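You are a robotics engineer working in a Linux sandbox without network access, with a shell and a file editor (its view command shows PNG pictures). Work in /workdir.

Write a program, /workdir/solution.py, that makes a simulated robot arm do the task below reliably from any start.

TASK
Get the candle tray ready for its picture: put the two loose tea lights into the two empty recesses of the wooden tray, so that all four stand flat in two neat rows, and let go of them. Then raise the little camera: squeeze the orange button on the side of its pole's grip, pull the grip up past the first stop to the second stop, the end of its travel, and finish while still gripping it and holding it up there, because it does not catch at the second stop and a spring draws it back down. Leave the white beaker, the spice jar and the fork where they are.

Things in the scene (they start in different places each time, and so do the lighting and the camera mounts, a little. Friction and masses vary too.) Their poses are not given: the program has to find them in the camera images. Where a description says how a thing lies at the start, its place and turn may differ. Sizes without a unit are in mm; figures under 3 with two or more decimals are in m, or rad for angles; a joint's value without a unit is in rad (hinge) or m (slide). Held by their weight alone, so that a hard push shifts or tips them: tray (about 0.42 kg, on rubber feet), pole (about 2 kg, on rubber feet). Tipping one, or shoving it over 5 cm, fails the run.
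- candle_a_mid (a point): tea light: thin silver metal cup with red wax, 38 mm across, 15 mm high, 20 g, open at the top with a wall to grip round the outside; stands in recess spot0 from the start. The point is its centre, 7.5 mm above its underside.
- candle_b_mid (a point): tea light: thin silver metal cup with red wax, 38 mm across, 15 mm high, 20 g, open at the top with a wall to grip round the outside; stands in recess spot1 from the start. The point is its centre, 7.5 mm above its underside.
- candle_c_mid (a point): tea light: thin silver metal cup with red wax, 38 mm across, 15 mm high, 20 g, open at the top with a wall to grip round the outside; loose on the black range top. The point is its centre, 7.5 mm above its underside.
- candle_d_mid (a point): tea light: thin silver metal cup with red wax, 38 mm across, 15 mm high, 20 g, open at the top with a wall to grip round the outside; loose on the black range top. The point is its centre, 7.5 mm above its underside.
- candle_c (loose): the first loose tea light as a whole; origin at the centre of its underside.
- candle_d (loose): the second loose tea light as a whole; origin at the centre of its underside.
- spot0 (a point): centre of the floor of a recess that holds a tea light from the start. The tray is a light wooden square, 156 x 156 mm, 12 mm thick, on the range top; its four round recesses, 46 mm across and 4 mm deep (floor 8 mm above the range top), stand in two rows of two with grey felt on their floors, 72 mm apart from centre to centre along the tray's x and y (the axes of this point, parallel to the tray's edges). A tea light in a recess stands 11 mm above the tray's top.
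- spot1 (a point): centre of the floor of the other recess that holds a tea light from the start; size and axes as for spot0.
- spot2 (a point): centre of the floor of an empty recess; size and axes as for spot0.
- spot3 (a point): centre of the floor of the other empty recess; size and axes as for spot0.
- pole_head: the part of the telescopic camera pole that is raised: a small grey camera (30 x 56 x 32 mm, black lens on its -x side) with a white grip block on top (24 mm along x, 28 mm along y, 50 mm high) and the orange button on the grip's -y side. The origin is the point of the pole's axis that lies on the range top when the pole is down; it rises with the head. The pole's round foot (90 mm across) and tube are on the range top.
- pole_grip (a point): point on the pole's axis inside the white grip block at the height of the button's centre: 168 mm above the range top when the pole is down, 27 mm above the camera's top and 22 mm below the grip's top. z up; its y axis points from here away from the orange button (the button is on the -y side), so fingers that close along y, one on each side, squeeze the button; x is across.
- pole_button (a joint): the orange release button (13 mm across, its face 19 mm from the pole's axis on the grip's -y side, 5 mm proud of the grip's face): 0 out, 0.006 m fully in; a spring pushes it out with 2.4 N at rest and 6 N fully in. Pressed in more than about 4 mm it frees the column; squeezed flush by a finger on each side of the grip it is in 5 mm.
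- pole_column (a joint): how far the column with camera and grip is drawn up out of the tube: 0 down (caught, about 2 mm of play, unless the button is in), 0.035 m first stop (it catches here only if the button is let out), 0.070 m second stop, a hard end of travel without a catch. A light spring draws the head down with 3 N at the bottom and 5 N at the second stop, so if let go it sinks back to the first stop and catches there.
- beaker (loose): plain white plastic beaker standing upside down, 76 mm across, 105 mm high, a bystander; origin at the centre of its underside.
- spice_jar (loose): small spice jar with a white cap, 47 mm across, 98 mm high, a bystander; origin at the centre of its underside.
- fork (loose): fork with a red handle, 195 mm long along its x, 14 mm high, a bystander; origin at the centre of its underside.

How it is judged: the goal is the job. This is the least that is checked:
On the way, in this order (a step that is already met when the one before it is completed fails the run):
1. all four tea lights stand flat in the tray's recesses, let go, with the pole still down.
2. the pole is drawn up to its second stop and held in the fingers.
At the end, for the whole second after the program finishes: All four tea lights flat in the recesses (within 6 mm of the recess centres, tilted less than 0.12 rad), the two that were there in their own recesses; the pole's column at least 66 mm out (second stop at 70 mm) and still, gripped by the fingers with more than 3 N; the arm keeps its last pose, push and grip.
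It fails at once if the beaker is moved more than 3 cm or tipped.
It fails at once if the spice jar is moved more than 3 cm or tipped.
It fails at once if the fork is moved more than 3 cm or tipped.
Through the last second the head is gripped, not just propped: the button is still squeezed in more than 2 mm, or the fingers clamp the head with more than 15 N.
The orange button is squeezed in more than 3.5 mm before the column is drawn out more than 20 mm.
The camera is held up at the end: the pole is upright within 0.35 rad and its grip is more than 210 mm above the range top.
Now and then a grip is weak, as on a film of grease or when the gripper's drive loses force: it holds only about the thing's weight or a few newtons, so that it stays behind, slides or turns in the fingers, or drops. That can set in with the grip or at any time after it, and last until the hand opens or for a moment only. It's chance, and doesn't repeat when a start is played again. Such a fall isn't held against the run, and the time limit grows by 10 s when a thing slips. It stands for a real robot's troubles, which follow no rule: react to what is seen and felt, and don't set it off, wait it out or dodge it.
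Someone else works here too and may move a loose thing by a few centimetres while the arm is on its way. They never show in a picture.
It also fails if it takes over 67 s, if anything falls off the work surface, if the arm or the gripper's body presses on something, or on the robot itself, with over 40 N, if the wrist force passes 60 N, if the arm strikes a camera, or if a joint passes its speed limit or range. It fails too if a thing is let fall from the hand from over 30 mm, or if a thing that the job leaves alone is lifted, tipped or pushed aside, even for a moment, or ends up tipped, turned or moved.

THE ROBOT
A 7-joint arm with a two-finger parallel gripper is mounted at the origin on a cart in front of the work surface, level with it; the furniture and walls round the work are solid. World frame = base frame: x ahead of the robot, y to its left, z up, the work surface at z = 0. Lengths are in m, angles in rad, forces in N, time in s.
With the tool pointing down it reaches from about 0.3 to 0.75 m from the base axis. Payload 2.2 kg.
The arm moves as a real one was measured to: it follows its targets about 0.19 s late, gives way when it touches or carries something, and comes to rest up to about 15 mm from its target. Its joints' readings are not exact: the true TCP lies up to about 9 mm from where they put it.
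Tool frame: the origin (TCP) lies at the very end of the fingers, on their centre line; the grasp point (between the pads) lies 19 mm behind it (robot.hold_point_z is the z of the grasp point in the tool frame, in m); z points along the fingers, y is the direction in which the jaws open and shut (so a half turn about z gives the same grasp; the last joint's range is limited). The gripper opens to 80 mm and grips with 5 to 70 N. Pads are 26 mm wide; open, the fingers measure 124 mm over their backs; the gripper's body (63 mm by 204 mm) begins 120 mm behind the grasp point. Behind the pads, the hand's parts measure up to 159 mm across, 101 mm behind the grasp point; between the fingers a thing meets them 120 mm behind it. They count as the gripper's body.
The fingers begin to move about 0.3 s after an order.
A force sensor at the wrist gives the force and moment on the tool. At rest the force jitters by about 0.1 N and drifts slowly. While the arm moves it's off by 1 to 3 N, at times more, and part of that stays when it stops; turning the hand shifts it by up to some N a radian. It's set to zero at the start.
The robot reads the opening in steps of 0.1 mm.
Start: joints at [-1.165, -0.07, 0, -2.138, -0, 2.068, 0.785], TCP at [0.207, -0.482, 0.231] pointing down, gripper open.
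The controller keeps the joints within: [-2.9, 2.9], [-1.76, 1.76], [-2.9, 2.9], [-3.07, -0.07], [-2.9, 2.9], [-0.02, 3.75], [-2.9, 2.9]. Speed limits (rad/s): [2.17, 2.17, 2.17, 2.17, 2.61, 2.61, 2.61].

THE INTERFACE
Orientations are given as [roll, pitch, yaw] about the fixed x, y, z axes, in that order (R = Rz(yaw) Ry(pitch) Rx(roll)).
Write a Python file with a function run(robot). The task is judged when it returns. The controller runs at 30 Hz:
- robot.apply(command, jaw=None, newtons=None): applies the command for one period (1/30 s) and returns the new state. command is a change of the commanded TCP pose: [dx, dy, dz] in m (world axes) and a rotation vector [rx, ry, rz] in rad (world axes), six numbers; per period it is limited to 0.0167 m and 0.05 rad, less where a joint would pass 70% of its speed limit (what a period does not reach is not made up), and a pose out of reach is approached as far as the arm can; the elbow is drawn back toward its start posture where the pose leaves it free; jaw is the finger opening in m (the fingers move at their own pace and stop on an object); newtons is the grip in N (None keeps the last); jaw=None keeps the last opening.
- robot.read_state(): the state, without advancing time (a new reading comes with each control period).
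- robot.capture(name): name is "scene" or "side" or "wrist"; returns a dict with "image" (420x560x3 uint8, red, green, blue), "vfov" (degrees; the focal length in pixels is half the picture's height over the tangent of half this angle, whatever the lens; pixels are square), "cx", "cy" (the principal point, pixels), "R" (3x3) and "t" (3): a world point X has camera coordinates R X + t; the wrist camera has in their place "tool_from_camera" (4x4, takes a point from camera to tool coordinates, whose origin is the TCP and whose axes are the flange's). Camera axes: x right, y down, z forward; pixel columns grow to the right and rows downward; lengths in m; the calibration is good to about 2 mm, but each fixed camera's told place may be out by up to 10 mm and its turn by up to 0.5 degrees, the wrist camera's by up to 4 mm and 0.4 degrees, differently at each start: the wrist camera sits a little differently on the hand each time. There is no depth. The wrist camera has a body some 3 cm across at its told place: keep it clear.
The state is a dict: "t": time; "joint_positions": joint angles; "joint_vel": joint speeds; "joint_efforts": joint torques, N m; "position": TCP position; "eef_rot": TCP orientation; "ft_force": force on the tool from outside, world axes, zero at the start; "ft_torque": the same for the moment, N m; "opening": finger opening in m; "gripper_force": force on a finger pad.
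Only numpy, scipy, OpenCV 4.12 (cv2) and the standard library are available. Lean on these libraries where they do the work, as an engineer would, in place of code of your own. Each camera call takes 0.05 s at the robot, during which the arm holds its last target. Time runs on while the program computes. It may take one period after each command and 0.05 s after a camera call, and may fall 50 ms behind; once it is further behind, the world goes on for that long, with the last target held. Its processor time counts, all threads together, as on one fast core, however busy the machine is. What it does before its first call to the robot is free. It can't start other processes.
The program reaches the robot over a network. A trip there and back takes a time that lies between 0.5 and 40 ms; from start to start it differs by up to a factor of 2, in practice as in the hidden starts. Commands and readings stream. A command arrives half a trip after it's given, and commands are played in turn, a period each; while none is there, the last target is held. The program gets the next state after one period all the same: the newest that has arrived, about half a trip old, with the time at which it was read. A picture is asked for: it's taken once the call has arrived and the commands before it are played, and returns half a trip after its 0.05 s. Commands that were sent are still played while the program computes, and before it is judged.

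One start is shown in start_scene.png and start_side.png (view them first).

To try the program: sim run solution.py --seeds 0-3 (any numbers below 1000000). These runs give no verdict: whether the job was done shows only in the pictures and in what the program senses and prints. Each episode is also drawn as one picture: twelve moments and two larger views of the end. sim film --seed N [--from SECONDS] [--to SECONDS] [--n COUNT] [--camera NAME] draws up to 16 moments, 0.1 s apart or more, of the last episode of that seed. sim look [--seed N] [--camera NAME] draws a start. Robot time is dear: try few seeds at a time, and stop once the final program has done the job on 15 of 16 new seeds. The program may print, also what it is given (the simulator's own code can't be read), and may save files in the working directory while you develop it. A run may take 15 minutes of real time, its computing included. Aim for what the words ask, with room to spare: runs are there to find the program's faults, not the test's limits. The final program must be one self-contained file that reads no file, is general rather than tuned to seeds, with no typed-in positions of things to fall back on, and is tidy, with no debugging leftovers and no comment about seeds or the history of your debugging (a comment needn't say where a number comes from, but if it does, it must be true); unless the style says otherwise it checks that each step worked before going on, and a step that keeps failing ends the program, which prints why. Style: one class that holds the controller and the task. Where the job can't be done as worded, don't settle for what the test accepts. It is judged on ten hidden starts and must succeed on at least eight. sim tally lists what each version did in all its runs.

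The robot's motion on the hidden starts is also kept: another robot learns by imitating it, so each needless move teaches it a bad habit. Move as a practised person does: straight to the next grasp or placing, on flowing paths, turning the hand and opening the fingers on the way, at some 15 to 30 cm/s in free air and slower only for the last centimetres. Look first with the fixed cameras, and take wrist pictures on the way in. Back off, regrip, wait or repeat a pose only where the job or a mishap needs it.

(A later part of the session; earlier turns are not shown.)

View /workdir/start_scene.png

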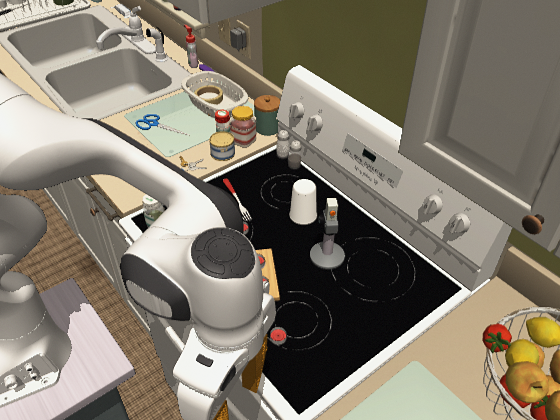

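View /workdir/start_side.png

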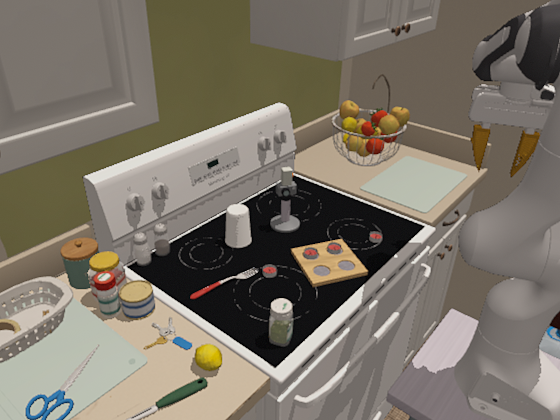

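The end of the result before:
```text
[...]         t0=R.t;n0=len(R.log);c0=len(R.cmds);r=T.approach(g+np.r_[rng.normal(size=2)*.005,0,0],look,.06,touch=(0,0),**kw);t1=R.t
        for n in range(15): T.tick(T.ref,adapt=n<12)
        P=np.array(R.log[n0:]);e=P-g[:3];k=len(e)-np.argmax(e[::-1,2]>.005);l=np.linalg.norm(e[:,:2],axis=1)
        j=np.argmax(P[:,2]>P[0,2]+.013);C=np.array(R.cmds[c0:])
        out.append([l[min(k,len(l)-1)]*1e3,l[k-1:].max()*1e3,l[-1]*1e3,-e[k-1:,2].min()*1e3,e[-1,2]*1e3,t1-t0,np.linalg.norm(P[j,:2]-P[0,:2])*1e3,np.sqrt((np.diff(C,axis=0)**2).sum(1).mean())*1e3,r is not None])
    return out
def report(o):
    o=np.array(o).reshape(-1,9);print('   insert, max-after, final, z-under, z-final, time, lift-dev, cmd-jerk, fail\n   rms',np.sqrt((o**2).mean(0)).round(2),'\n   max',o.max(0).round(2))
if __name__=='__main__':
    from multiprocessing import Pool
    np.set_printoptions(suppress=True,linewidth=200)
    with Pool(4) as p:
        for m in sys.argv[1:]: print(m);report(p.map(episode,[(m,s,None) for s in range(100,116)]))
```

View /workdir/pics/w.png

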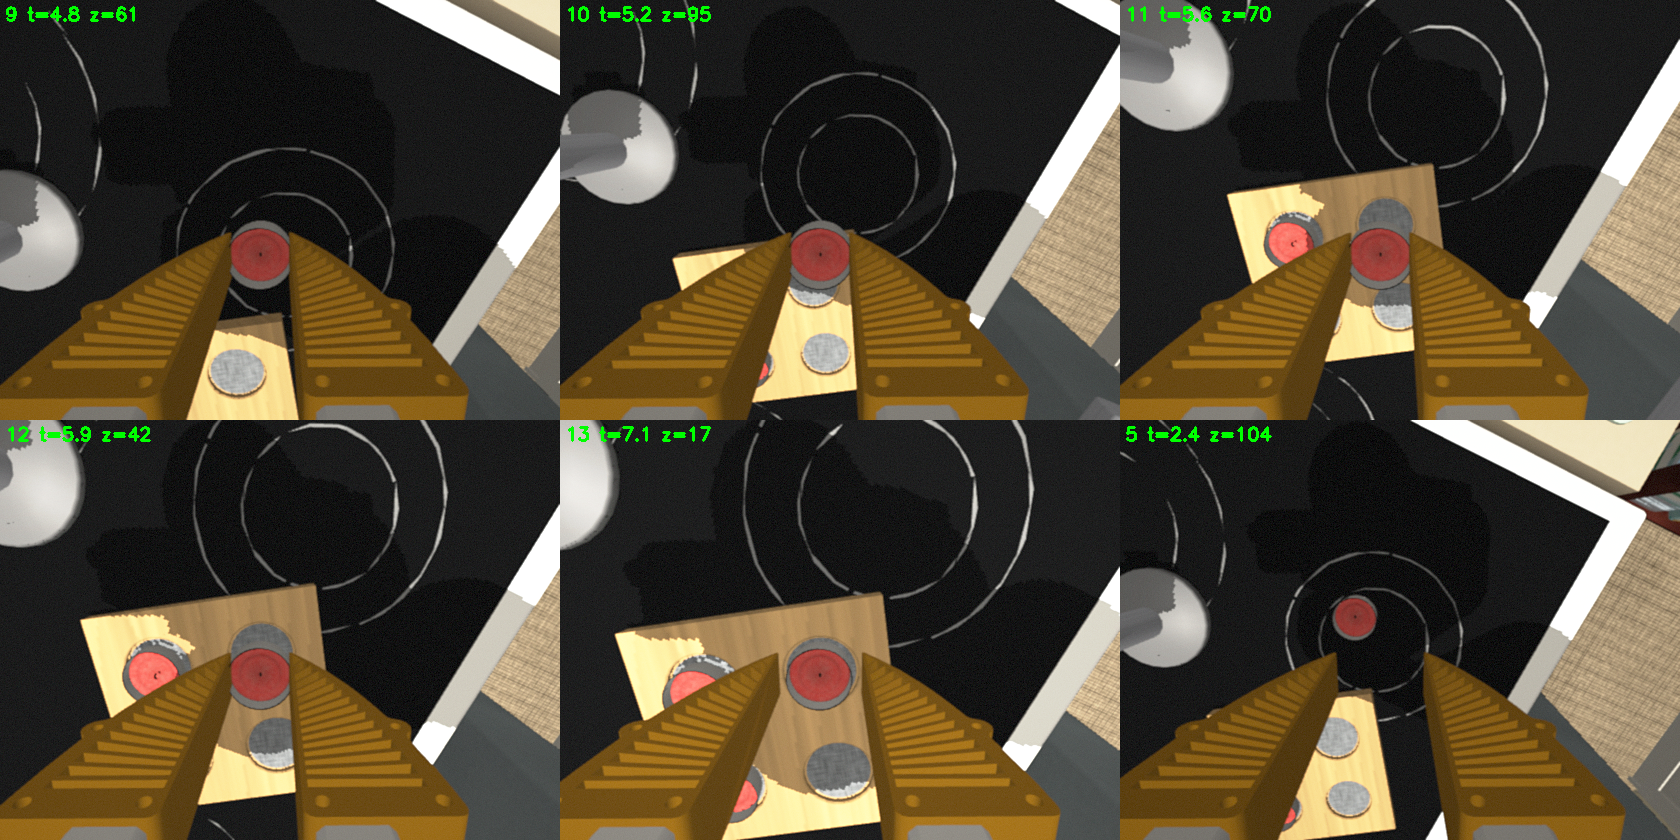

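```bash
cd /workdir && cat dev/rel.py; ls -la data | head -40; python3 - <<'E'
import pickle,glob
for f in sorted(glob.glob('data/run_*.pkl')):
    D=pickle.load(open(f,'rb'))
    print(f,[(e['pic'],round(e['pos'][2]*1e3)) for e in D['ev'] if e['name']=='track_tray' and not e['r'] and any(x['name']=='held_candle' and x['pic']==e['pic'] for x in D['ev'])])
E
```

```text
from off import *
import re
from types import SimpleNamespace as NS
def replay(D,e,pic=None):
    p=D['pics'][e['pic'] if pic is None else pic];F=Fake(dict(wrist=p['c'],state=p['s']));T=S.CandleTrayTask(F)
    T.readings=[l['s'] for l in D['log'][max(0,p['n']-10):p['n']]];T.camera_shift=e['shift'];T.pole_lift=e['lift']
    T.things=[NS(kind=k,pose=q.copy(),seen=True) for k,q in e['things']]
    T.tray=T.things[0];T.pole=[t for t in T.things if t.kind=='pole'][0];T.seated={k:NS(pose=np.zeros(4),seen=True) for k in e['seated']}
    T.range_top=np.array([[.3,.3],[.3,-.5],[.9,-.5],[.9,.3]],np.float32)
    return T,T.wrist_view()
def runs(f='/tmp/o'):
    for seed,key in re.findall(r'seed (\d+): ran.*?key (\w+)',open(f).read(),re.S): yield seed,pickle.load(open(f'data/run_{key}.pkl','rb'))
def sheet(tiles,n,name='pics/w.png'):
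    tiles=tiles+[tiles[0]*0]*(-len(tiles)%n);cv2.imwrite(name,np.vstack([np.hstack(tiles[i:i+n]) for i in range(0,len(tiles),n)]))
if __name__=='__main__':
  tiles=[]
  for seed,D in runs():
    for i,e in enumerate(D['ev']):
        if e['name']=='place':
            T,v=replay(D,e);k=4;im=cv2.resize(v.image[...,::-1],None,fx=k,fy=k,interpolation=cv2.INTER_CUBIC)
            c=[x for x in D['ev'][:i] if x['name']=='track_candle'][-1]['x']
            tt=[x for x in D['ev'][:i] if x['name']=='track_tray'][-1]['r']
            def dots(P,c):
                for p in T.project(v,P): cv2.circle(im,tuple(np.round((p+.5)*k-.5).astype(int).tolist()),1,c,-1)
            for r in S.RECESSES: dots(T.placed(T.tray.pose,T.ring(.023,.004,40)+r),(255,0,0))
            dots(T.placed(T.tray.pose,T.rectangle(.078,.078,.012,20)[0]),(255,0,0));dots(T.placed(c,T.ring(.0186,.015,30)),(0,255,0))
            im=im[680:1280,720:1320].copy();cv2.putText(im,f'{seed} {tt}',(5,20),0,.7,(255,255,255),2);tiles.append(im)
  sheet(tiles[:12],3)
total 233272
drwxr-xr-x 3 agent agent     4096 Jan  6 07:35 .
drwxr-xr-x 5 agent agent     4096 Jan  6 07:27 ..
-rw-r--r-- 1 agent agent      442 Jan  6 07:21 arm.pkl
-rw-r--r-- 1 agent agent 18677297 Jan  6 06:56 probe1.pkl
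-rw-r--r-- 1 agent agent 20299287 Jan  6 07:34 run_53023012.pkl
-rw-r--r-- 1 agent agent 23219076 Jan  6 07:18 run_5cb23768.pkl
-rw-r--r-- 1 agent agent 23201194 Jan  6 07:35 run_6a50a42a.pkl
-rw-r--r-- 1 agent agent 21780285 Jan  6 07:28 run_7f20bf50.pkl
-rw-r--r-- 1 agent agent 21841132 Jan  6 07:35 run_b3d117bd.pkl
-rw-r--r-- 1 agent agent 21751521 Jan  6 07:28 run_ba915a1b.pkl
-rw-r--r-- 1 agent agent 21840365 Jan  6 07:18 run_be375b2c.pkl
-rw-r--r-- 1 agent agent 21800593 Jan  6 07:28 run_db22df1f.pkl
-rw-r--r-- 1 agent agent 18956725 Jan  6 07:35 run_fbf67cda.pkl
drwxr-xr-x 2 agent agent     4096 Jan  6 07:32 s2
-rw-r--r-- 1 agent agent     3938 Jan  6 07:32 s2.txt
-rw-r--r-- 1 agent agent  2118397 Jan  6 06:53 start_00.pkl
-rw-r--r-- 1 agent agent  2118397 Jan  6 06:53 start_01.pkl
-rw-r--r-- 1 agent agent  2118397 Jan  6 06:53 start_02.pkl
-rw-r--r-- 1 agent agent  2118397 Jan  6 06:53 start_03.pkl
-rw-r--r-- 1 agent agent  2118397 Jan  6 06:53 start_04.pkl
-rw-r--r-- 1 agent agent  2118397 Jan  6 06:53 start_05.pkl
-rw-r--r-- 1 agent agent  2118397 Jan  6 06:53 start_06.pkl
-rw-r--r-- 1 agent agent  2118397 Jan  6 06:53 start_07.pkl
-rw-r--r-- 1 agent agent  2118397 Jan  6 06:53 start_08.pkl
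-rw-r--r-- 1 agent agent  2118397 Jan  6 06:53 start_09.pkl
-rw-r--r-- 1 agent agent  2118397 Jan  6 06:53 start_10.pkl
-rw-r--r-- 1 agent agent  2118397 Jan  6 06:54 start_11.pkl
data/run_53023012.pkl [(9, 61), (11, 70), (19, 93)]
data/run_5cb23768.pkl []
data/run_6a50a42a.pkl [(9, 95), (19, 68)]
data/run_7f20bf50.pkl []
data/run_b3d117bd.pkl [(9, 101)]
data/run_ba915a1b.pkl [(19, 82)]
data/run_be375b2c.pkl [(11, 64)]
data/run_db22df1f.pkl [(8, 86), (19, 94)]
data/run_fbf67cda.pkl []
```

```bash
cd /workdir && cat > dev/trayfit.py <<'E'
from rel import *
import glob
np.set_printoptions(precision=2,suppress=True,linewidth=200)
tiles=[];rows=[]
for f in sorted(glob.glob('data/run_*.pkl')):
    D=pickle.load(open(f,'rb'));ev=D['ev']
    for i,e in enumerate(ev):
        if e['name']=='track_tray' and ev[i-1]['name']=='held_candle':
            T,v=replay(D,ev[i-1]);h=ev[i-1]['r'] if ev[i-1]['r'] is not None else np.array([0,0,.005])
            T.blank_out(v,h+np.vstack([T.ring(.02,0),T.ring(.02,-.015)]))
            fits=[];g=T.fit_edges
            def w(*a,**k): r=g(*a,**k);fits.append(r);return r
            T.fit_edges=w;ok=T.track_tray(v)
            fin=[x for x in ev[i:] if x['name']=='place'][0]['things'][0][1]
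            s=' | '.join('%.2f err %s d %s'%(r[1],r[2][:3]*1e3,(r[0]-fin)*[1e3,1e3,1e3,57]) for r in fits)
            if fits: rows.append(fits[-1][1])
            if not ok or fits[-1][1]<.8: print(f[9:17],e['pic'],'z %.0f'%(e['pos'][2]*1e3),ok,s)
print(np.percentile(rows,[0,5,25,50]),len(rows))
E
PYTHONPATH=$PYTHONPATH:dev python3 dev/trayfit.py
```

```text
53023012 9 z 61 False 
53023012 11 z 70 False 0.64 err [0.18 0.22 0.38] d [ 0.23 -1.26 -0.57 -0.03] | 0.64 err [0.17 0.23 0.39] d [ 0.25 -1.27 -0.54 -0.02]
53023012 19 z 93 False 
6a50a42a 9 z 95 False 0.34 err [0.59 1.86 2.08] d [ -0.11 -11.23  14.16  -0.27] | 0.40 err [0.67 2.31 2.25] d [-1.1  -8.1  11.63  0.58]
6a50a42a 19 z 68 False 
6a50a42a 20 z 98 True 0.71 err [0.11 0.08 0.33] d [ 1.6  -2.06  8.43 -0.06]
7f20bf50 8 z 127 True 0.73 err [0.4  0.33 0.67] d [ 2.21 -1.68 -2.62  1.16]
b3d117bd 8 z 114 True 0.40 err [0.21 0.22 0.49] d [ -8.54  23.47 -29.82  -0.28] | 0.71 err [0.14 0.16 0.35] d [ 3.03 -0.28  1.67 -0.35]
b3d117bd 9 z 101 False 0.58 err [0.12 0.13 0.32] d [ 2.35 -2.07  2.96 -0.09] | 0.60 err [0.12 0.14 0.37] d [ 2.44 -2.19  3.18 -0.38]
b3d117bd 21 z 78 True 0.78 err [0.15 0.25 0.31] d [ 3.41 -0.01  7.23  0.27]
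ba915a1b 8 z 94 True 0.43 err [0.39 0.54 0.81] d [ -5.89  18.41 -11.25   1.21] | 0.65 err [0.33 0.36 0.57] d [-1.61 -5.21 -0.4   0.14]
ba915a1b 19 z 82 False 
be375b2c 9 z 112 True 0.76 err [0.27 0.15 0.45] d [ 0.66 -2.83  0.47  0.11]
db22df1f 8 z 86 False 
db22df1f 19 z 94 False 
db22df1f 23 z 43 True 0.73 err [0.1  0.17 0.19] d [ 0.42 -0.24 -0.97 -0.05]
fbf67cda 11 z 47 True 0.79 err [0.09 0.11 0.21] d [ 0.22 -1.81 -0.9  -0.32]
fbf67cda 17 z 73 True 0.71 err [0.16 0.22 0.37] d [-4.12 -5.25 -7.82 -0.41]
[0.4  0.7  0.91 0.95] 77
```

```bash
cd /workdir && cat > dev/trayvis.py <<'E'
from rel import *
tiles=[]
for key,pic in [('53023012',11),('b3d117bd',9),('db22df1f',23),('fbf67cda',11)]:
    D=pickle.load(open(f'data/run_{key}.pkl','rb'));ev=D['ev']
    e=[x for x in ev if x['name']=='held_candle' and x['pic']==pic][0]
    T,v=replay(D,e);T.blank_out(v,e['r']+np.vstack([T.ring(.02,0),T.ring(.02,-.015)]))
    pose,sh,_=T.fit_edges(v,T.tray.pose,T.tray_edges,[("wood", 14), ("wood", 8), ("wood", 4), ("wood edge", 2), ("wood edge", 2)])
    cam=T.placed([0,0,0,-pose[3]],[v.centre-pose[:3]])[0];P,_=T.tray_edges(cam);px=T.project(v,T.placed(pose,P));c=np.clip(px.mean(0),[150,150],[410,270]).astype(int);k=3
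    for base in (v.image[...,::-1],np.repeat((np.nan_to_num(T.feature(v,'wood edge')).clip(0,1)**.5*255).astype(np.uint8)[...,None],3,2)):
        im=cv2.resize(np.ascontiguousarray(base),None,fx=k,fy=k,interpolation=cv2.INTER_CUBIC)
        for p in px: cv2.circle(im,tuple(np.round((p+.5)*k-.5).astype(int).tolist()),2,(0,255,0),-1)
        im=im[(c[1]-150)*k:(c[1]+150)*k,(c[0]-150)*k:(c[0]+150)*k].copy();cv2.putText(im,'%.2f'%sh,(5,20),0,.7,(255,255,0),2);tiles.append(im)
sheet([tiles[i] for i in (0,1,2,4)],2)
E
PYTHONPATH=$PYTHONPATH:dev python3 dev/trayvis.py
```

View /workdir/pics/w.png

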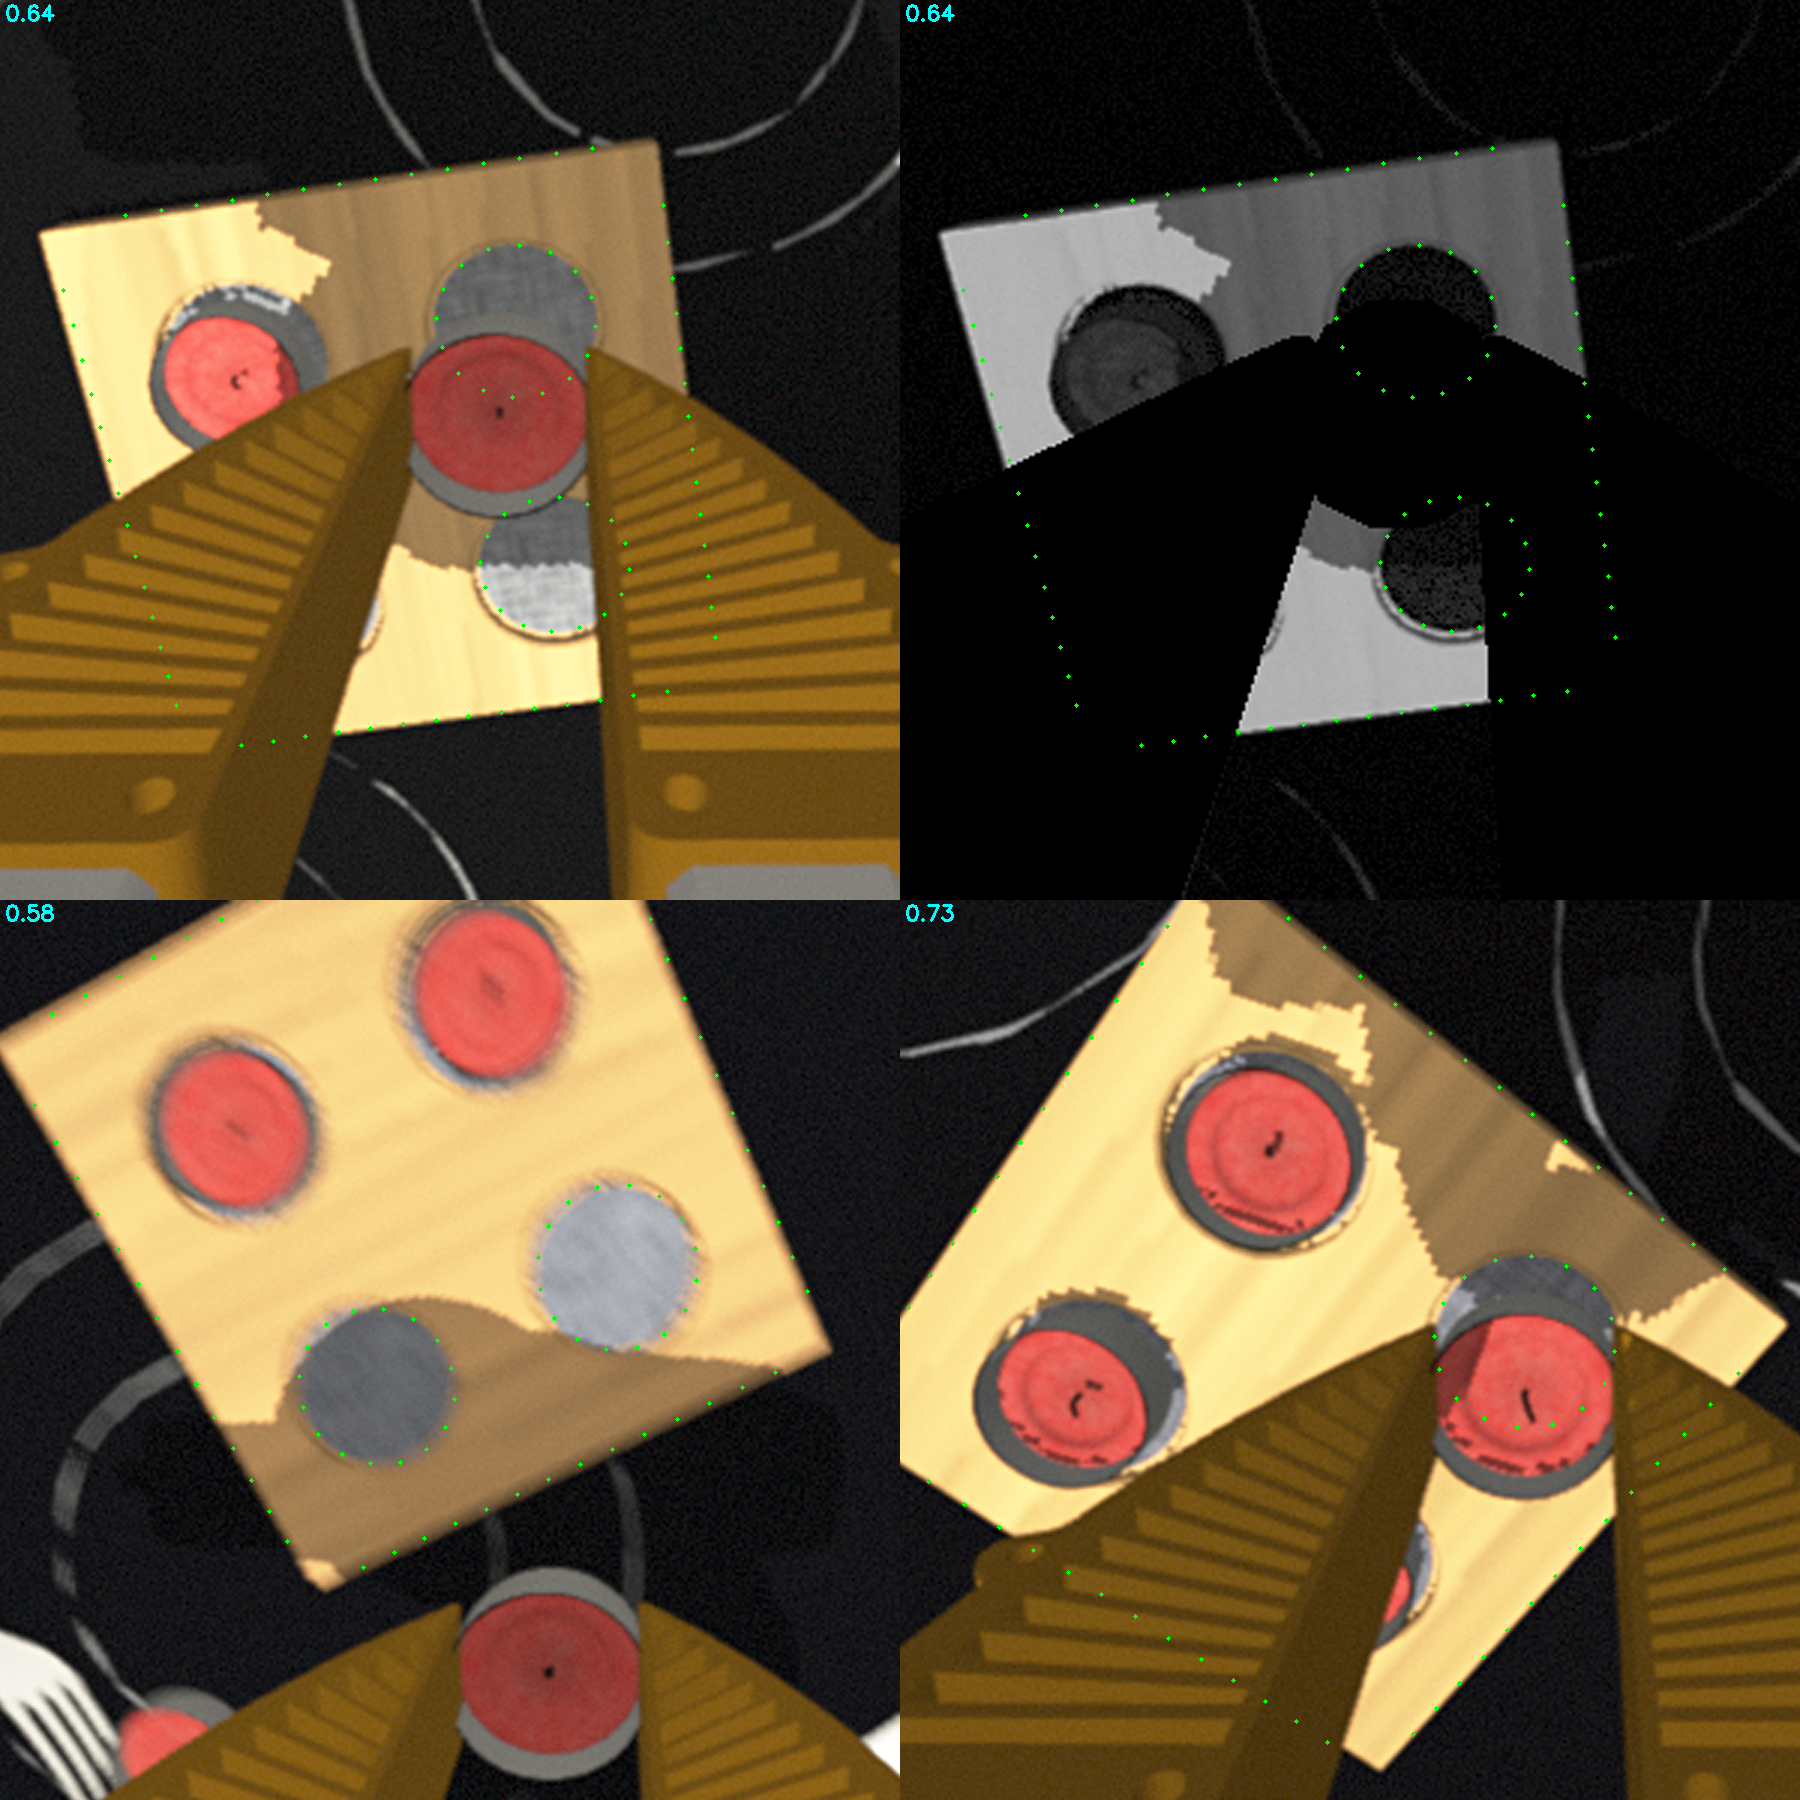

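```bash
cd /workdir && python3 dev/show.py 6a50a42a 19.9 22.4 2 | cut -c1-60,130-; python3 dev/show.py 53023012 18.2 19.7 2 | cut -c1-60,130-
```

```text
19.90 ref [ 690.6 -219.8  155.   -69.5] pos [ 690.3 -219.   1  0.2  0.6] 38.1 0.0
19.97 ref [ 690.6 -219.8  155.   -69.5] pos [ 690.1 -219.5  1  0.   1.3] 31.6 1.5
20.03 ref [ 690.6 -219.8  155.   -69.5] pos [ 690.8 -219.   1 -0.3 -1.5] 26.1 40.0
20.10 ref [ 690.6 -219.8  155.   -69.5] pos [ 690.9 -219.   7  0.1 -1.2] 26.1 40.0
20.17 ref [ 690.6 -219.8  155.8  -69.5] pos [ 690.9 -219.   7 -0.6 -1.2] 26.1 40.0
20.23 ref [ 690.6 -219.8  159.7  -69.5] pos [ 690.9 -219.   6 -0.4 -1.3] 26.1 40.0
20.30 ref [ 690.6 -219.8  166.7  -69.5] pos [ 690.9 -219.   6 -0.2 -1.3] 26.1 40.0
20.37 ref [ 690.6 -219.8  174.7  -69.5] pos [ 691.1 -219.   9  0.  -3.6] 26.1 40.0
20.43 ref [ 690.6 -219.8  182.7  -69.5] pos [ 691.1 -219.   2 -0.4 -6.9] 26.1 40.0
20.50 ref [ 690.6 -219.8  190.7  -69.5] pos [ 691.1 -219.   3 -0.8 -7.2] 26.1 40.0
20.57 ref [ 690.6 -219.8  198.7  -69.5] pos [ 691.1 -219.1  4 -0.9 -8. ] 26.1 40.0
20.63 ref [ 690.6 -219.8  206.7  -69.5] pos [ 691.1 -219.1  8 -0.6 -7.7] 26.1 40.0
20.70 ref [ 690.6 -219.8  214.7  -69.5] pos [ 691.  -219.1  7  0.1 -9. ] 26.1 40.0
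20.77 ref [ 690.6 -219.8  221.5  -69.5] pos [ 691.  -219.1  4 -0.3 -9.8] 26.1 40.0
20.83 ref [ 690.6 -219.8  226.5  -69.5] pos [ 691.  -219.2  F [ 0.3 -0.  -9.4] 26.1 40.0
20.90 ref [ 690.6 -219.8  230.2  -69.5] pos [ 691.  -219.2  F [ 0.4 -0.9 -9.1] 26.1 40.0
20.97 ref [ 690.6 -219.8  233.   -69.5] pos [ 690.9 -219.2  F [ 0.1  0.  -9.7] 26.1 40.0
21.03 ref [ 690.6 -219.8  235.2  -69.5] pos [ 690.8 -219.3  F [ 0.5  0.7 -8.6] 26.1 40.0
21.10 ref [ 690.6 -219.8  237.   -69.5] pos [ 690.7 -219.3  F [-0.1 -0.4 -9.3] 26.1 40.0
21.17 ref [ 690.6 -219.8  238.3  -69.5] pos [ 690.8 -219.3  5 -0.3 -8.4] 26.1 40.0
21.23 ref [ 690.6 -219.8  239.5  -69.5] pos [ 691.1 -219.5  1  0.2 -8.6] 26.1 40.0
21.30 ref [ 690.6 -219.8  240.7  -69.5] pos [ 691.3 -219.6  7  0.4 -7.7] 26.1 40.0
21.37 ref [ 690.6 -219.8  241.9  -69.5] pos [ 691.4 -219.6  1  0.3 -8. ] 26.1 40.0
21.43 ref [ 690.6 -219.8  243.1  -69.5] pos [ 691.2 -219.5  1  0.8 -7.9] 26.1 40.0
21.50 ref [ 690.6 -219.8  244.3  -69.5] pos [ 690.6 -219.3  4 -0.  -8.7] 26.1 40.0
21.57 ref [ 690.6 -219.8  245.5  -69.5] pos [ 690.5 -219.3     0.3 -8.3] 26.1 40.0
21.63 ref [ 690.6 -219.8  246.7  -69.5] pos [ 690.5 -219.3    -0.2 -8.8] 26.1 40.0
21.70 ref [ 690.6 -219.8  247.9  -69.5] pos [ 690.5 -219.3  9 -0.7 -9.1] 26.1 40.0
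21.77 ref [ 690.6 -219.8  248.5  -69.5] pos [ 689.9 -219.   .6  -0.2 -11.4] 26.1 40.0
21.83 ref [ 690.6 -219.8  248.3  -69.5] pos [ 689.9 -218.9  .4  -0.6 -12.8] 26.1 40.0
21.90 ref [ 690.6 -219.8  247.9  -69.5] pos [ 689.9 -218.9  .6  -0.2 -13.1] 26.1 40.0
21.97 ref [ 690.6 -219.8  247.4  -69.5] pos [ 689.9 -218.9  .8  -0.6 -12.9] 26.1 40.0
22.03 ref [ 690.6 -219.8  247.   -69.5] pos [ 689.9 -218.9  .8  -0.3 -12.3] 26.1 40.0
22.10 ref [ 690.6 -219.8  246.6  -69.5] pos [ 689.9 -219.   .8  -0.6 -12.6] 26.1 40.0
22.17 ref [ 690.6 -219.8  246.2  -69.5] pos [ 689.9 -219.   .   -0.5 -12.4] 26.1 40.0
22.23 ref [ 690.6 -219.8  245.8  -69.5] pos [ 689.9 -219.   .6  -0.3 -12.6] 26.1 40.0
18.20 ref [ 687.5 -228.9  228.9  -65.6] pos [ 688.3 -229.1  F [  0.6  -0.8 -10.1] 26.3 40.0
18.27 ref [ 687.5 -228.9  232.   -65.6] pos [ 688.3 -229.2  F [-0.3 -1.2 -9.8] 26.3 40.0
18.33 ref [ 687.5 -228.9  234.5  -65.6] pos [ 688.2 -229.2  F [ 0.1 -0.  -9.5] 26.3 40.0
18.40 ref [ 687.5 -228.9  236.5  -65.6] pos [ 688.1 -229.2  F [ 0.3 -0.8 -8.9] 26.3 40.0
18.47 ref [ 687.5 -228.9  238.1  -65.6] pos [ 687.9 -229.2  3 -1.  -8.8] 26.3 40.0
18.53 ref [ 687.5 -228.9  239.4  -65.6] pos [ 688.1 -229.4    -0.8 -8.4] 26.3 40.0
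18.60 ref [ 687.5 -228.9  240.6  -65.6] pos [ 688.3 -229.4  8 -0.1 -8.2] 26.3 40.0
18.67 ref [ 687.5 -228.9  241.8  -65.6] pos [ 688.3 -229.4  5 -0.3 -8.5] 26.1 40.0
18.73 ref [ 687.5 -228.9  243.   -65.6] pos [ 688.2 -229.3  1 -0.2 -8.1] 26.1 40.0
18.80 ref [ 687.5 -228.9  244.2  -65.6] pos [ 687.8 -229.3    -1.4 -8.5] 26.3 40.0
18.87 ref [ 687.5 -228.9  245.4  -65.6] pos [ 687.7 -229.2  1 -1.  -8.1] 26.3 40.0
18.93 ref [ 687.5 -228.9  246.6  -65.6] pos [ 687.6 -229.2  9 -0.8 -8.6] 26.3 40.0
19.00 ref [ 687.5 -228.9  247.8  -65.6] pos [ 687.6 -229.2  2 -0.9 -8.9] 26.3 40.0
19.07 ref [ 687.5 -228.9  249.   -65.6] pos [ 687.6 -229.2  1 -0.5 -9.1] 26.3 40.0
19.13 ref [ 687.5 -228.9  249.7  -65.6] pos [ 687.  -228.7  .4  -0.7 -13. ] 26.3 40.0
19.20 ref [ 687.5 -228.9  249.6  -65.6] pos [ 687.  -228.5  .5  -1.5 -12.2] 26.3 40.0
19.27 ref [ 687.5 -228.9  249.3  -65.6] pos [ 687.  -228.5  .6  -1.2 -12.6] 26.3 40.0
19.33 ref [ 687.5 -228.9  248.9  -65.6] pos [ 687.  -228.5  .6  -1.1 -12.6] 26.3 40.0
19.40 ref [ 687.5 -228.9  248.6  -65.6] pos [ 687.  -228.6  .9  -1.2 -12.8] 26.3 40.0
19.47 ref [ 687.5 -228.9  248.2  -65.6] pos [ 687.  -228.6  .8  -1.1 -12.9] 26.3 40.0
19.53 ref [ 687.5 -228.9  247.8  -65.6] pos [ 687.  -228.6  .5  -1.1 -13. ] 26.3 40.0
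19.60 ref [ 687.5 -228.9  247.4  -65.6] pos [ 687.  -228.7  .5  -1.1 -12.8] 26.3 40.0
```

```bash
cd /workdir && cp solution.py dev/v2.py && PYTHONPATH=$PYTHONPATH:dev python3 - <<'E'
import ed
from ed import rep,between,save
rep('''SAG_FORCE, ELBOW_RETURN = 1.4, 0.9
''','''SAG_FORCE, ELBOW_RETURN = 1.4, 0.9
FRICTION_SHARE, SLIDING_SPEED = 0.85, 0.007     # how much friction is made up for, from what joint speed on
MISS_GAIN, MISS_INTEGRAL, MISS_RATE = 0.13, 0.8, 4.5
''')
rep('''np.tanh((speeds + elbow + inverse @ correction) / 0.007) - self.drag)
        torques = 0.85 * JOINT_FRICTION''','''np.tanh((speeds + elbow + inverse @ correction) / SLIDING_SPEED) - self.drag)
        torques = FRICTION_SHARE * JOINT_FRICTION''')
rep('self.bias + 0.8 * DT * miss','self.bias + MISS_INTEGRAL * DT * miss')
rep('self.bias + 0.13 * miss + self.feed_forward(4.5 * miss)','self.bias + MISS_GAIN * miss + self.feed_forward(MISS_RATE * miss)')
rep('CRUISE, ACCEL, TURN_RATE = 0.28, 0.7, 1.2\n','CRUISE, ACCEL, TURN_RATE = 0.28, 0.7, 1.2\nLANDING_SPEED, SLOWING = 0.03, 2.0      # speed at the goal, and what is added per metre before it\n')
rep('0.03 + 2.0 * (arc[-1] - arc)','LANDING_SPEED + SLOWING * (arc[-1] - arc)')
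save()
E
cat > dev/loop2.py <<'E'
import loop,sys,numpy as np,importlib
from multiprocessing import Pool
def ep(a):
    seed,t=a;S=importlib.import_module('solution')
    for k,v in dict(dict(SLOWING=2.0,MISS_INTEGRAL=.8,MISS_GAIN=.13,FRICTION_SHARE=.85,LANDING_SPEED=.03),**t).items(): setattr(S,k,v)
    return loop.episode(('solution',seed,None))
np.set_printoptions(suppress=True,linewidth=200)
with Pool(4) as p:
    for t in eval(sys.argv[1]): print(t);loop.report(p.map(ep,[(s,t) for s in range(100,120)]))
E
export OMP_NUM_THREADS=1 OPENBLAS_NUM_THREADS=1; PYTHONPATH=$PYTHONPATH:dev python3 dev/loop2.py "[{},dict(SLOWING=1.6),dict(SLOWING=1.6,MISS_INTEGRAL=1.3),dict(SLOWING=1.6,MISS_GAIN=.35),dict(SLOWING=1.6,MISS_GAIN=.35,MISS_INTEGRAL=1.3),dict(SLOWING=1.6,FRICTION_SHARE=1.0),dict(SLOWING=1.8,LANDING_SPEED=.02)]"
```

```text
{}
   insert, max-after, final, z-under, z-final, time, lift-dev, cmd-jerk, fail
   rms [0.99 1.21 0.64 0.5  0.41 2.76 1.46 0.76 0.  ] 
   max [2.21 2.28 1.92 1.45 0.88 4.5  4.56 1.03 0.  ]
{'SLOWING': 1.6}
   insert, max-after, final, z-under, z-final, time, lift-dev, cmd-jerk, fail
   rms [0.84 1.07 0.62 0.44 0.36 2.9  1.45 0.71 0.  ] 
   max [1.96 2.09 1.79 1.21 0.6  4.67 4.54 1.   0.  ]
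{'SLOWING': 1.6, 'MISS_INTEGRAL': 1.3}
   insert, max-after, final, z-under, z-final, time, lift-dev, cmd-jerk, fail
   rms [0.8  1.06 0.65 0.44 0.36 2.9  1.48 0.71 0.  ] 
   max [1.91 2.08 1.91 1.33 0.62 4.67 4.52 1.   0.  ]
{'SLOWING': 1.6, 'MISS_GAIN': 0.35}
   insert, max-after, final, z-under, z-final, time, lift-dev, cmd-jerk, fail
   rms [0.77 0.99 0.56 0.58 0.46 2.9  1.39 0.72 0.  ] 
   max [1.69 1.84 1.78 1.09 0.48 4.67 4.46 1.03 0.  ]
{'SLOWING': 1.6, 'MISS_GAIN': 0.35, 'MISS_INTEGRAL': 1.3}
   insert, max-after, final, z-under, z-final, time, lift-dev, cmd-jerk, fail
   rms [0.75 1.   0.59 0.59 0.48 2.9  1.43 0.72 0.  ] 
   max [1.68 1.87 1.87 1.16 0.47 4.67 4.43 1.04 0.  ]
{'SLOWING': 1.6, 'FRICTION_SHARE': 1.0}
   insert, max-after, final, z-under, z-final, time, lift-dev, cmd-jerk, fail
   rms [0.85 1.1  0.51 0.38 0.32 2.89 1.53 0.76 0.  ] 
   max [2.06 2.09 1.6  0.95 0.74 4.67 4.55 1.06 0.  ]
{'SLOWING': 1.8, 'LANDING_SPEED': 0.02}
   insert, max-after, final, z-under, z-final, time, lift-dev, cmd-jerk, fail
   rms [0.76 0.98 0.59 0.24 0.23 2.96 1.44 0.71 0.  ] 
   max [1.77 1.92 1.92 0.52 0.62 4.73 4.43 0.99 0.  ]
```

```bash
cd /workdir && PYTHONPATH=$PYTHONPATH:dev python3 - <<'E'
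import ed
from ed import rep,between,save
rep('LANDING_SPEED, SLOWING = 0.03, 2.0 ','LANDING_SPEED, SLOWING = 0.02, 1.8 ')
rep('FRICTION_SHARE, SLIDING_SPEED = 0.85, 0.007 ','FRICTION_SHARE, SLIDING_SPEED = 0.9, 0.007  ')
rep('MISS_RATE = 0.13, 0.8, 4.5','MISS_RATE = 0.3, 1.0, 4.5')
rep('''            return np.r_[position, self.clearest_yaw(position, yaw, [candle])]
''','''            ignored = [candle, self.tray] if self.on_tray(position) else [candle]
            return np.r_[position, self.clearest_yaw(position, yaw, ignored)]
''')
rep('''        on_tray = abs(self.placed([0, 0, 0, -self.tray.pose[3]], [(start - self.tray.pose)[:3]])[0, :2]).max() < TRAY_HALF
        pose = None
        if on_tray:
''','''        pose = None
        if self.on_tray(start[:3]):
''')
rep('''    def nearest_recess(self, pose):
''','''    def on_tray(self, point):
        return abs(self.seen_from(self.tray.pose, point)[:2]).max() < TRAY_HALF

    def nearest_recess(self, pose):
''')
rep('''    def obstacles(self, ignored=()):
''','''    def seen_from(self, pose, point):
        """A point of the world in the frame of a thing."""
        return self.placed([0, 0, 0, -pose[3]], [point - pose[:3]])[0]

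    def obstacles(self, ignored=()):
''')
rep('''            camera = self.placed([0, 0, 0, -pose[3]], [view.centre - pose[:3]])[0]
            points, normals = edges(camera)
''','''            points, normals = edges(self.seen_from(pose, view.centre))
''')
rep('''            if not self.track_tray(view):
                return None
            if self.candles_missing(in_hand=1):''','''            # If even a still picture does not show the tray, go by its last sighting
            if not self.track_tray(view) and (self.pace > 0.005 or not self.tray.seen):
                return None
            if self.candles_missing(in_hand=1):''')
between('''        for search in (False, True) if self.tray.seen''','''    def at_level''','''        fits = [self.fit_edges(view, pose, self.tray_edges, stages)] if self.tray.seen else []
        if not fits or fits[0][1] < 0.75:
            start, _ = self.match_tray(view, pose, 0.036, [pose[3]])
            fits.append(self.fit_edges(view, start, self.tray_edges, stages))
        pose, share, errors = max(fits, key=lambda fit: fit[1])
        if share < 0.55 or errors[:3].max() > 0.001:
            return False
        self.sighted(self.tray, pose)
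        for recess, candle in self.seated.items():
            candle.pose[:3], candle.seen = self.recess_position(recess), True
        return True

''')
rep('guard=0.012, tolerance=0.002,','guard=0.012, tolerance=0.0017,')
rep('''            if load > PULL_LIMIT:
''','''            if load > PULL_LIMIT and left > 0.004:
''')
rep("STOP_PRESS = 2.5            #","STOP_PRESS = 2.5            #")
rep('PULL_LIMIT = 16.0           # more than this would lift the whole pole','PULL_LIMIT = 16.0           # a pull much above this would lift the whole pole')
rep('''        wood = np.vstack([self.rectangle(0.069, 0.069, TRAY_TOP, 4)[0], self.ring(0.04, TRAY_TOP, 4) @ Rotation.from_euler("z", np.pi / 4).as_matrix()])
''','''        wood = np.vstack([self.rectangle(0.069, 0.069, TRAY_TOP, 4)[0],
                          self.placed([0, 0, 0, np.pi / 4], self.ring(0.04, TRAY_TOP, 4))])
''')
save()
E
export OMP_NUM_THREADS=1 OPENBLAS_NUM_THREADS=1; PYTHONPATH=$PYTHONPATH:dev python3 dev/loop.py solution; PYTHONPATH=$PYTHONPATH:dev python3 dev/trayfit.py; awk 'length>120{print FILENAME": "FNR": "length}' solution.py
```

```text
solution
   insert, max-after, final, z-under, z-final, time, lift-dev, cmd-jerk, fail
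   rms [0.68 0.92 0.49 0.26 0.24 2.94 1.46 0.74 0.  ] 
   max [1.49 1.8  1.8  0.62 0.56 4.73 4.33 1.03 0.  ]
53023012 9 z 61 False 
53023012 11 z 70 True 0.64 err [0.18 0.22 0.38] d [ 0.23 -1.26 -0.57 -0.03] | 0.64 err [0.17 0.23 0.39] d [ 0.25 -1.27 -0.54 -0.02]
53023012 19 z 93 False 
6a50a42a 9 z 95 False 0.34 err [0.59 1.86 2.08] d [ -0.11 -11.23  14.16  -0.27] | 0.40 err [0.67 2.31 2.25] d [-1.1  -8.1  11.63  0.58]
6a50a42a 19 z 68 False 
6a50a42a 20 z 98 True 0.71 err [0.11 0.08 0.33] d [ 1.6  -2.06  8.43 -0.06] | 0.71 err [0.11 0.08 0.34] d [ 1.61 -2.05  8.46 -0.06]
7f20bf50 8 z 127 True 0.73 err [0.4  0.33 0.67] d [ 2.21 -1.68 -2.62  1.16] | 0.73 err [0.44 0.33 0.7 ] d [ 2.08 -1.75 -2.46  1.18]
b3d117bd 8 z 114 True 0.40 err [0.21 0.22 0.49] d [ -8.54  23.47 -29.82  -0.28] | 0.71 err [0.14 0.16 0.35] d [ 3.03 -0.28  1.67 -0.35]
b3d117bd 9 z 101 True 0.58 err [0.12 0.13 0.32] d [ 2.35 -2.07  2.96 -0.09] | 0.60 err [0.12 0.14 0.37] d [ 2.44 -2.19  3.18 -0.38]
b3d117bd 21 z 78 True 0.78 err [0.15 0.25 0.31] d [ 3.41 -0.01  7.23  0.27]
ba915a1b 8 z 94 True 0.43 err [0.39 0.54 0.81] d [ -5.89  18.41 -11.25   1.21] | 0.65 err [0.33 0.36 0.57] d [-1.61 -5.21 -0.4   0.14]
ba915a1b 19 z 82 False 
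be375b2c 9 z 112 True 0.76 err [0.27 0.15 0.45] d [ 0.66 -2.83  0.47  0.11]
db22df1f 8 z 86 False 
db22df1f 19 z 94 False 
db22df1f 23 z 43 True 0.73 err [0.1  0.17 0.19] d [ 0.42 -0.24 -0.97 -0.05] | 0.73 err [0.1  0.17 0.19] d [ 0.45 -0.18 -0.98 -0.05]
fbf67cda 11 z 47 True 0.79 err [0.09 0.11 0.21] d [ 0.22 -1.81 -0.9  -0.32]
fbf67cda 17 z 73 True 0.71 err [0.16 0.22 0.37] d [-4.12 -5.25 -7.82 -0.41] | 0.71 err [0.16 0.22 0.37] d [-4.13 -5.26 -7.83 -0.42]
[0.4  0.7  0.91 0.95] 77
solution.py: 264: 122
solution.py: 725: 124
solution.py: 816: 123
solution.py: 839: 121
solution.py: 847: 127
```

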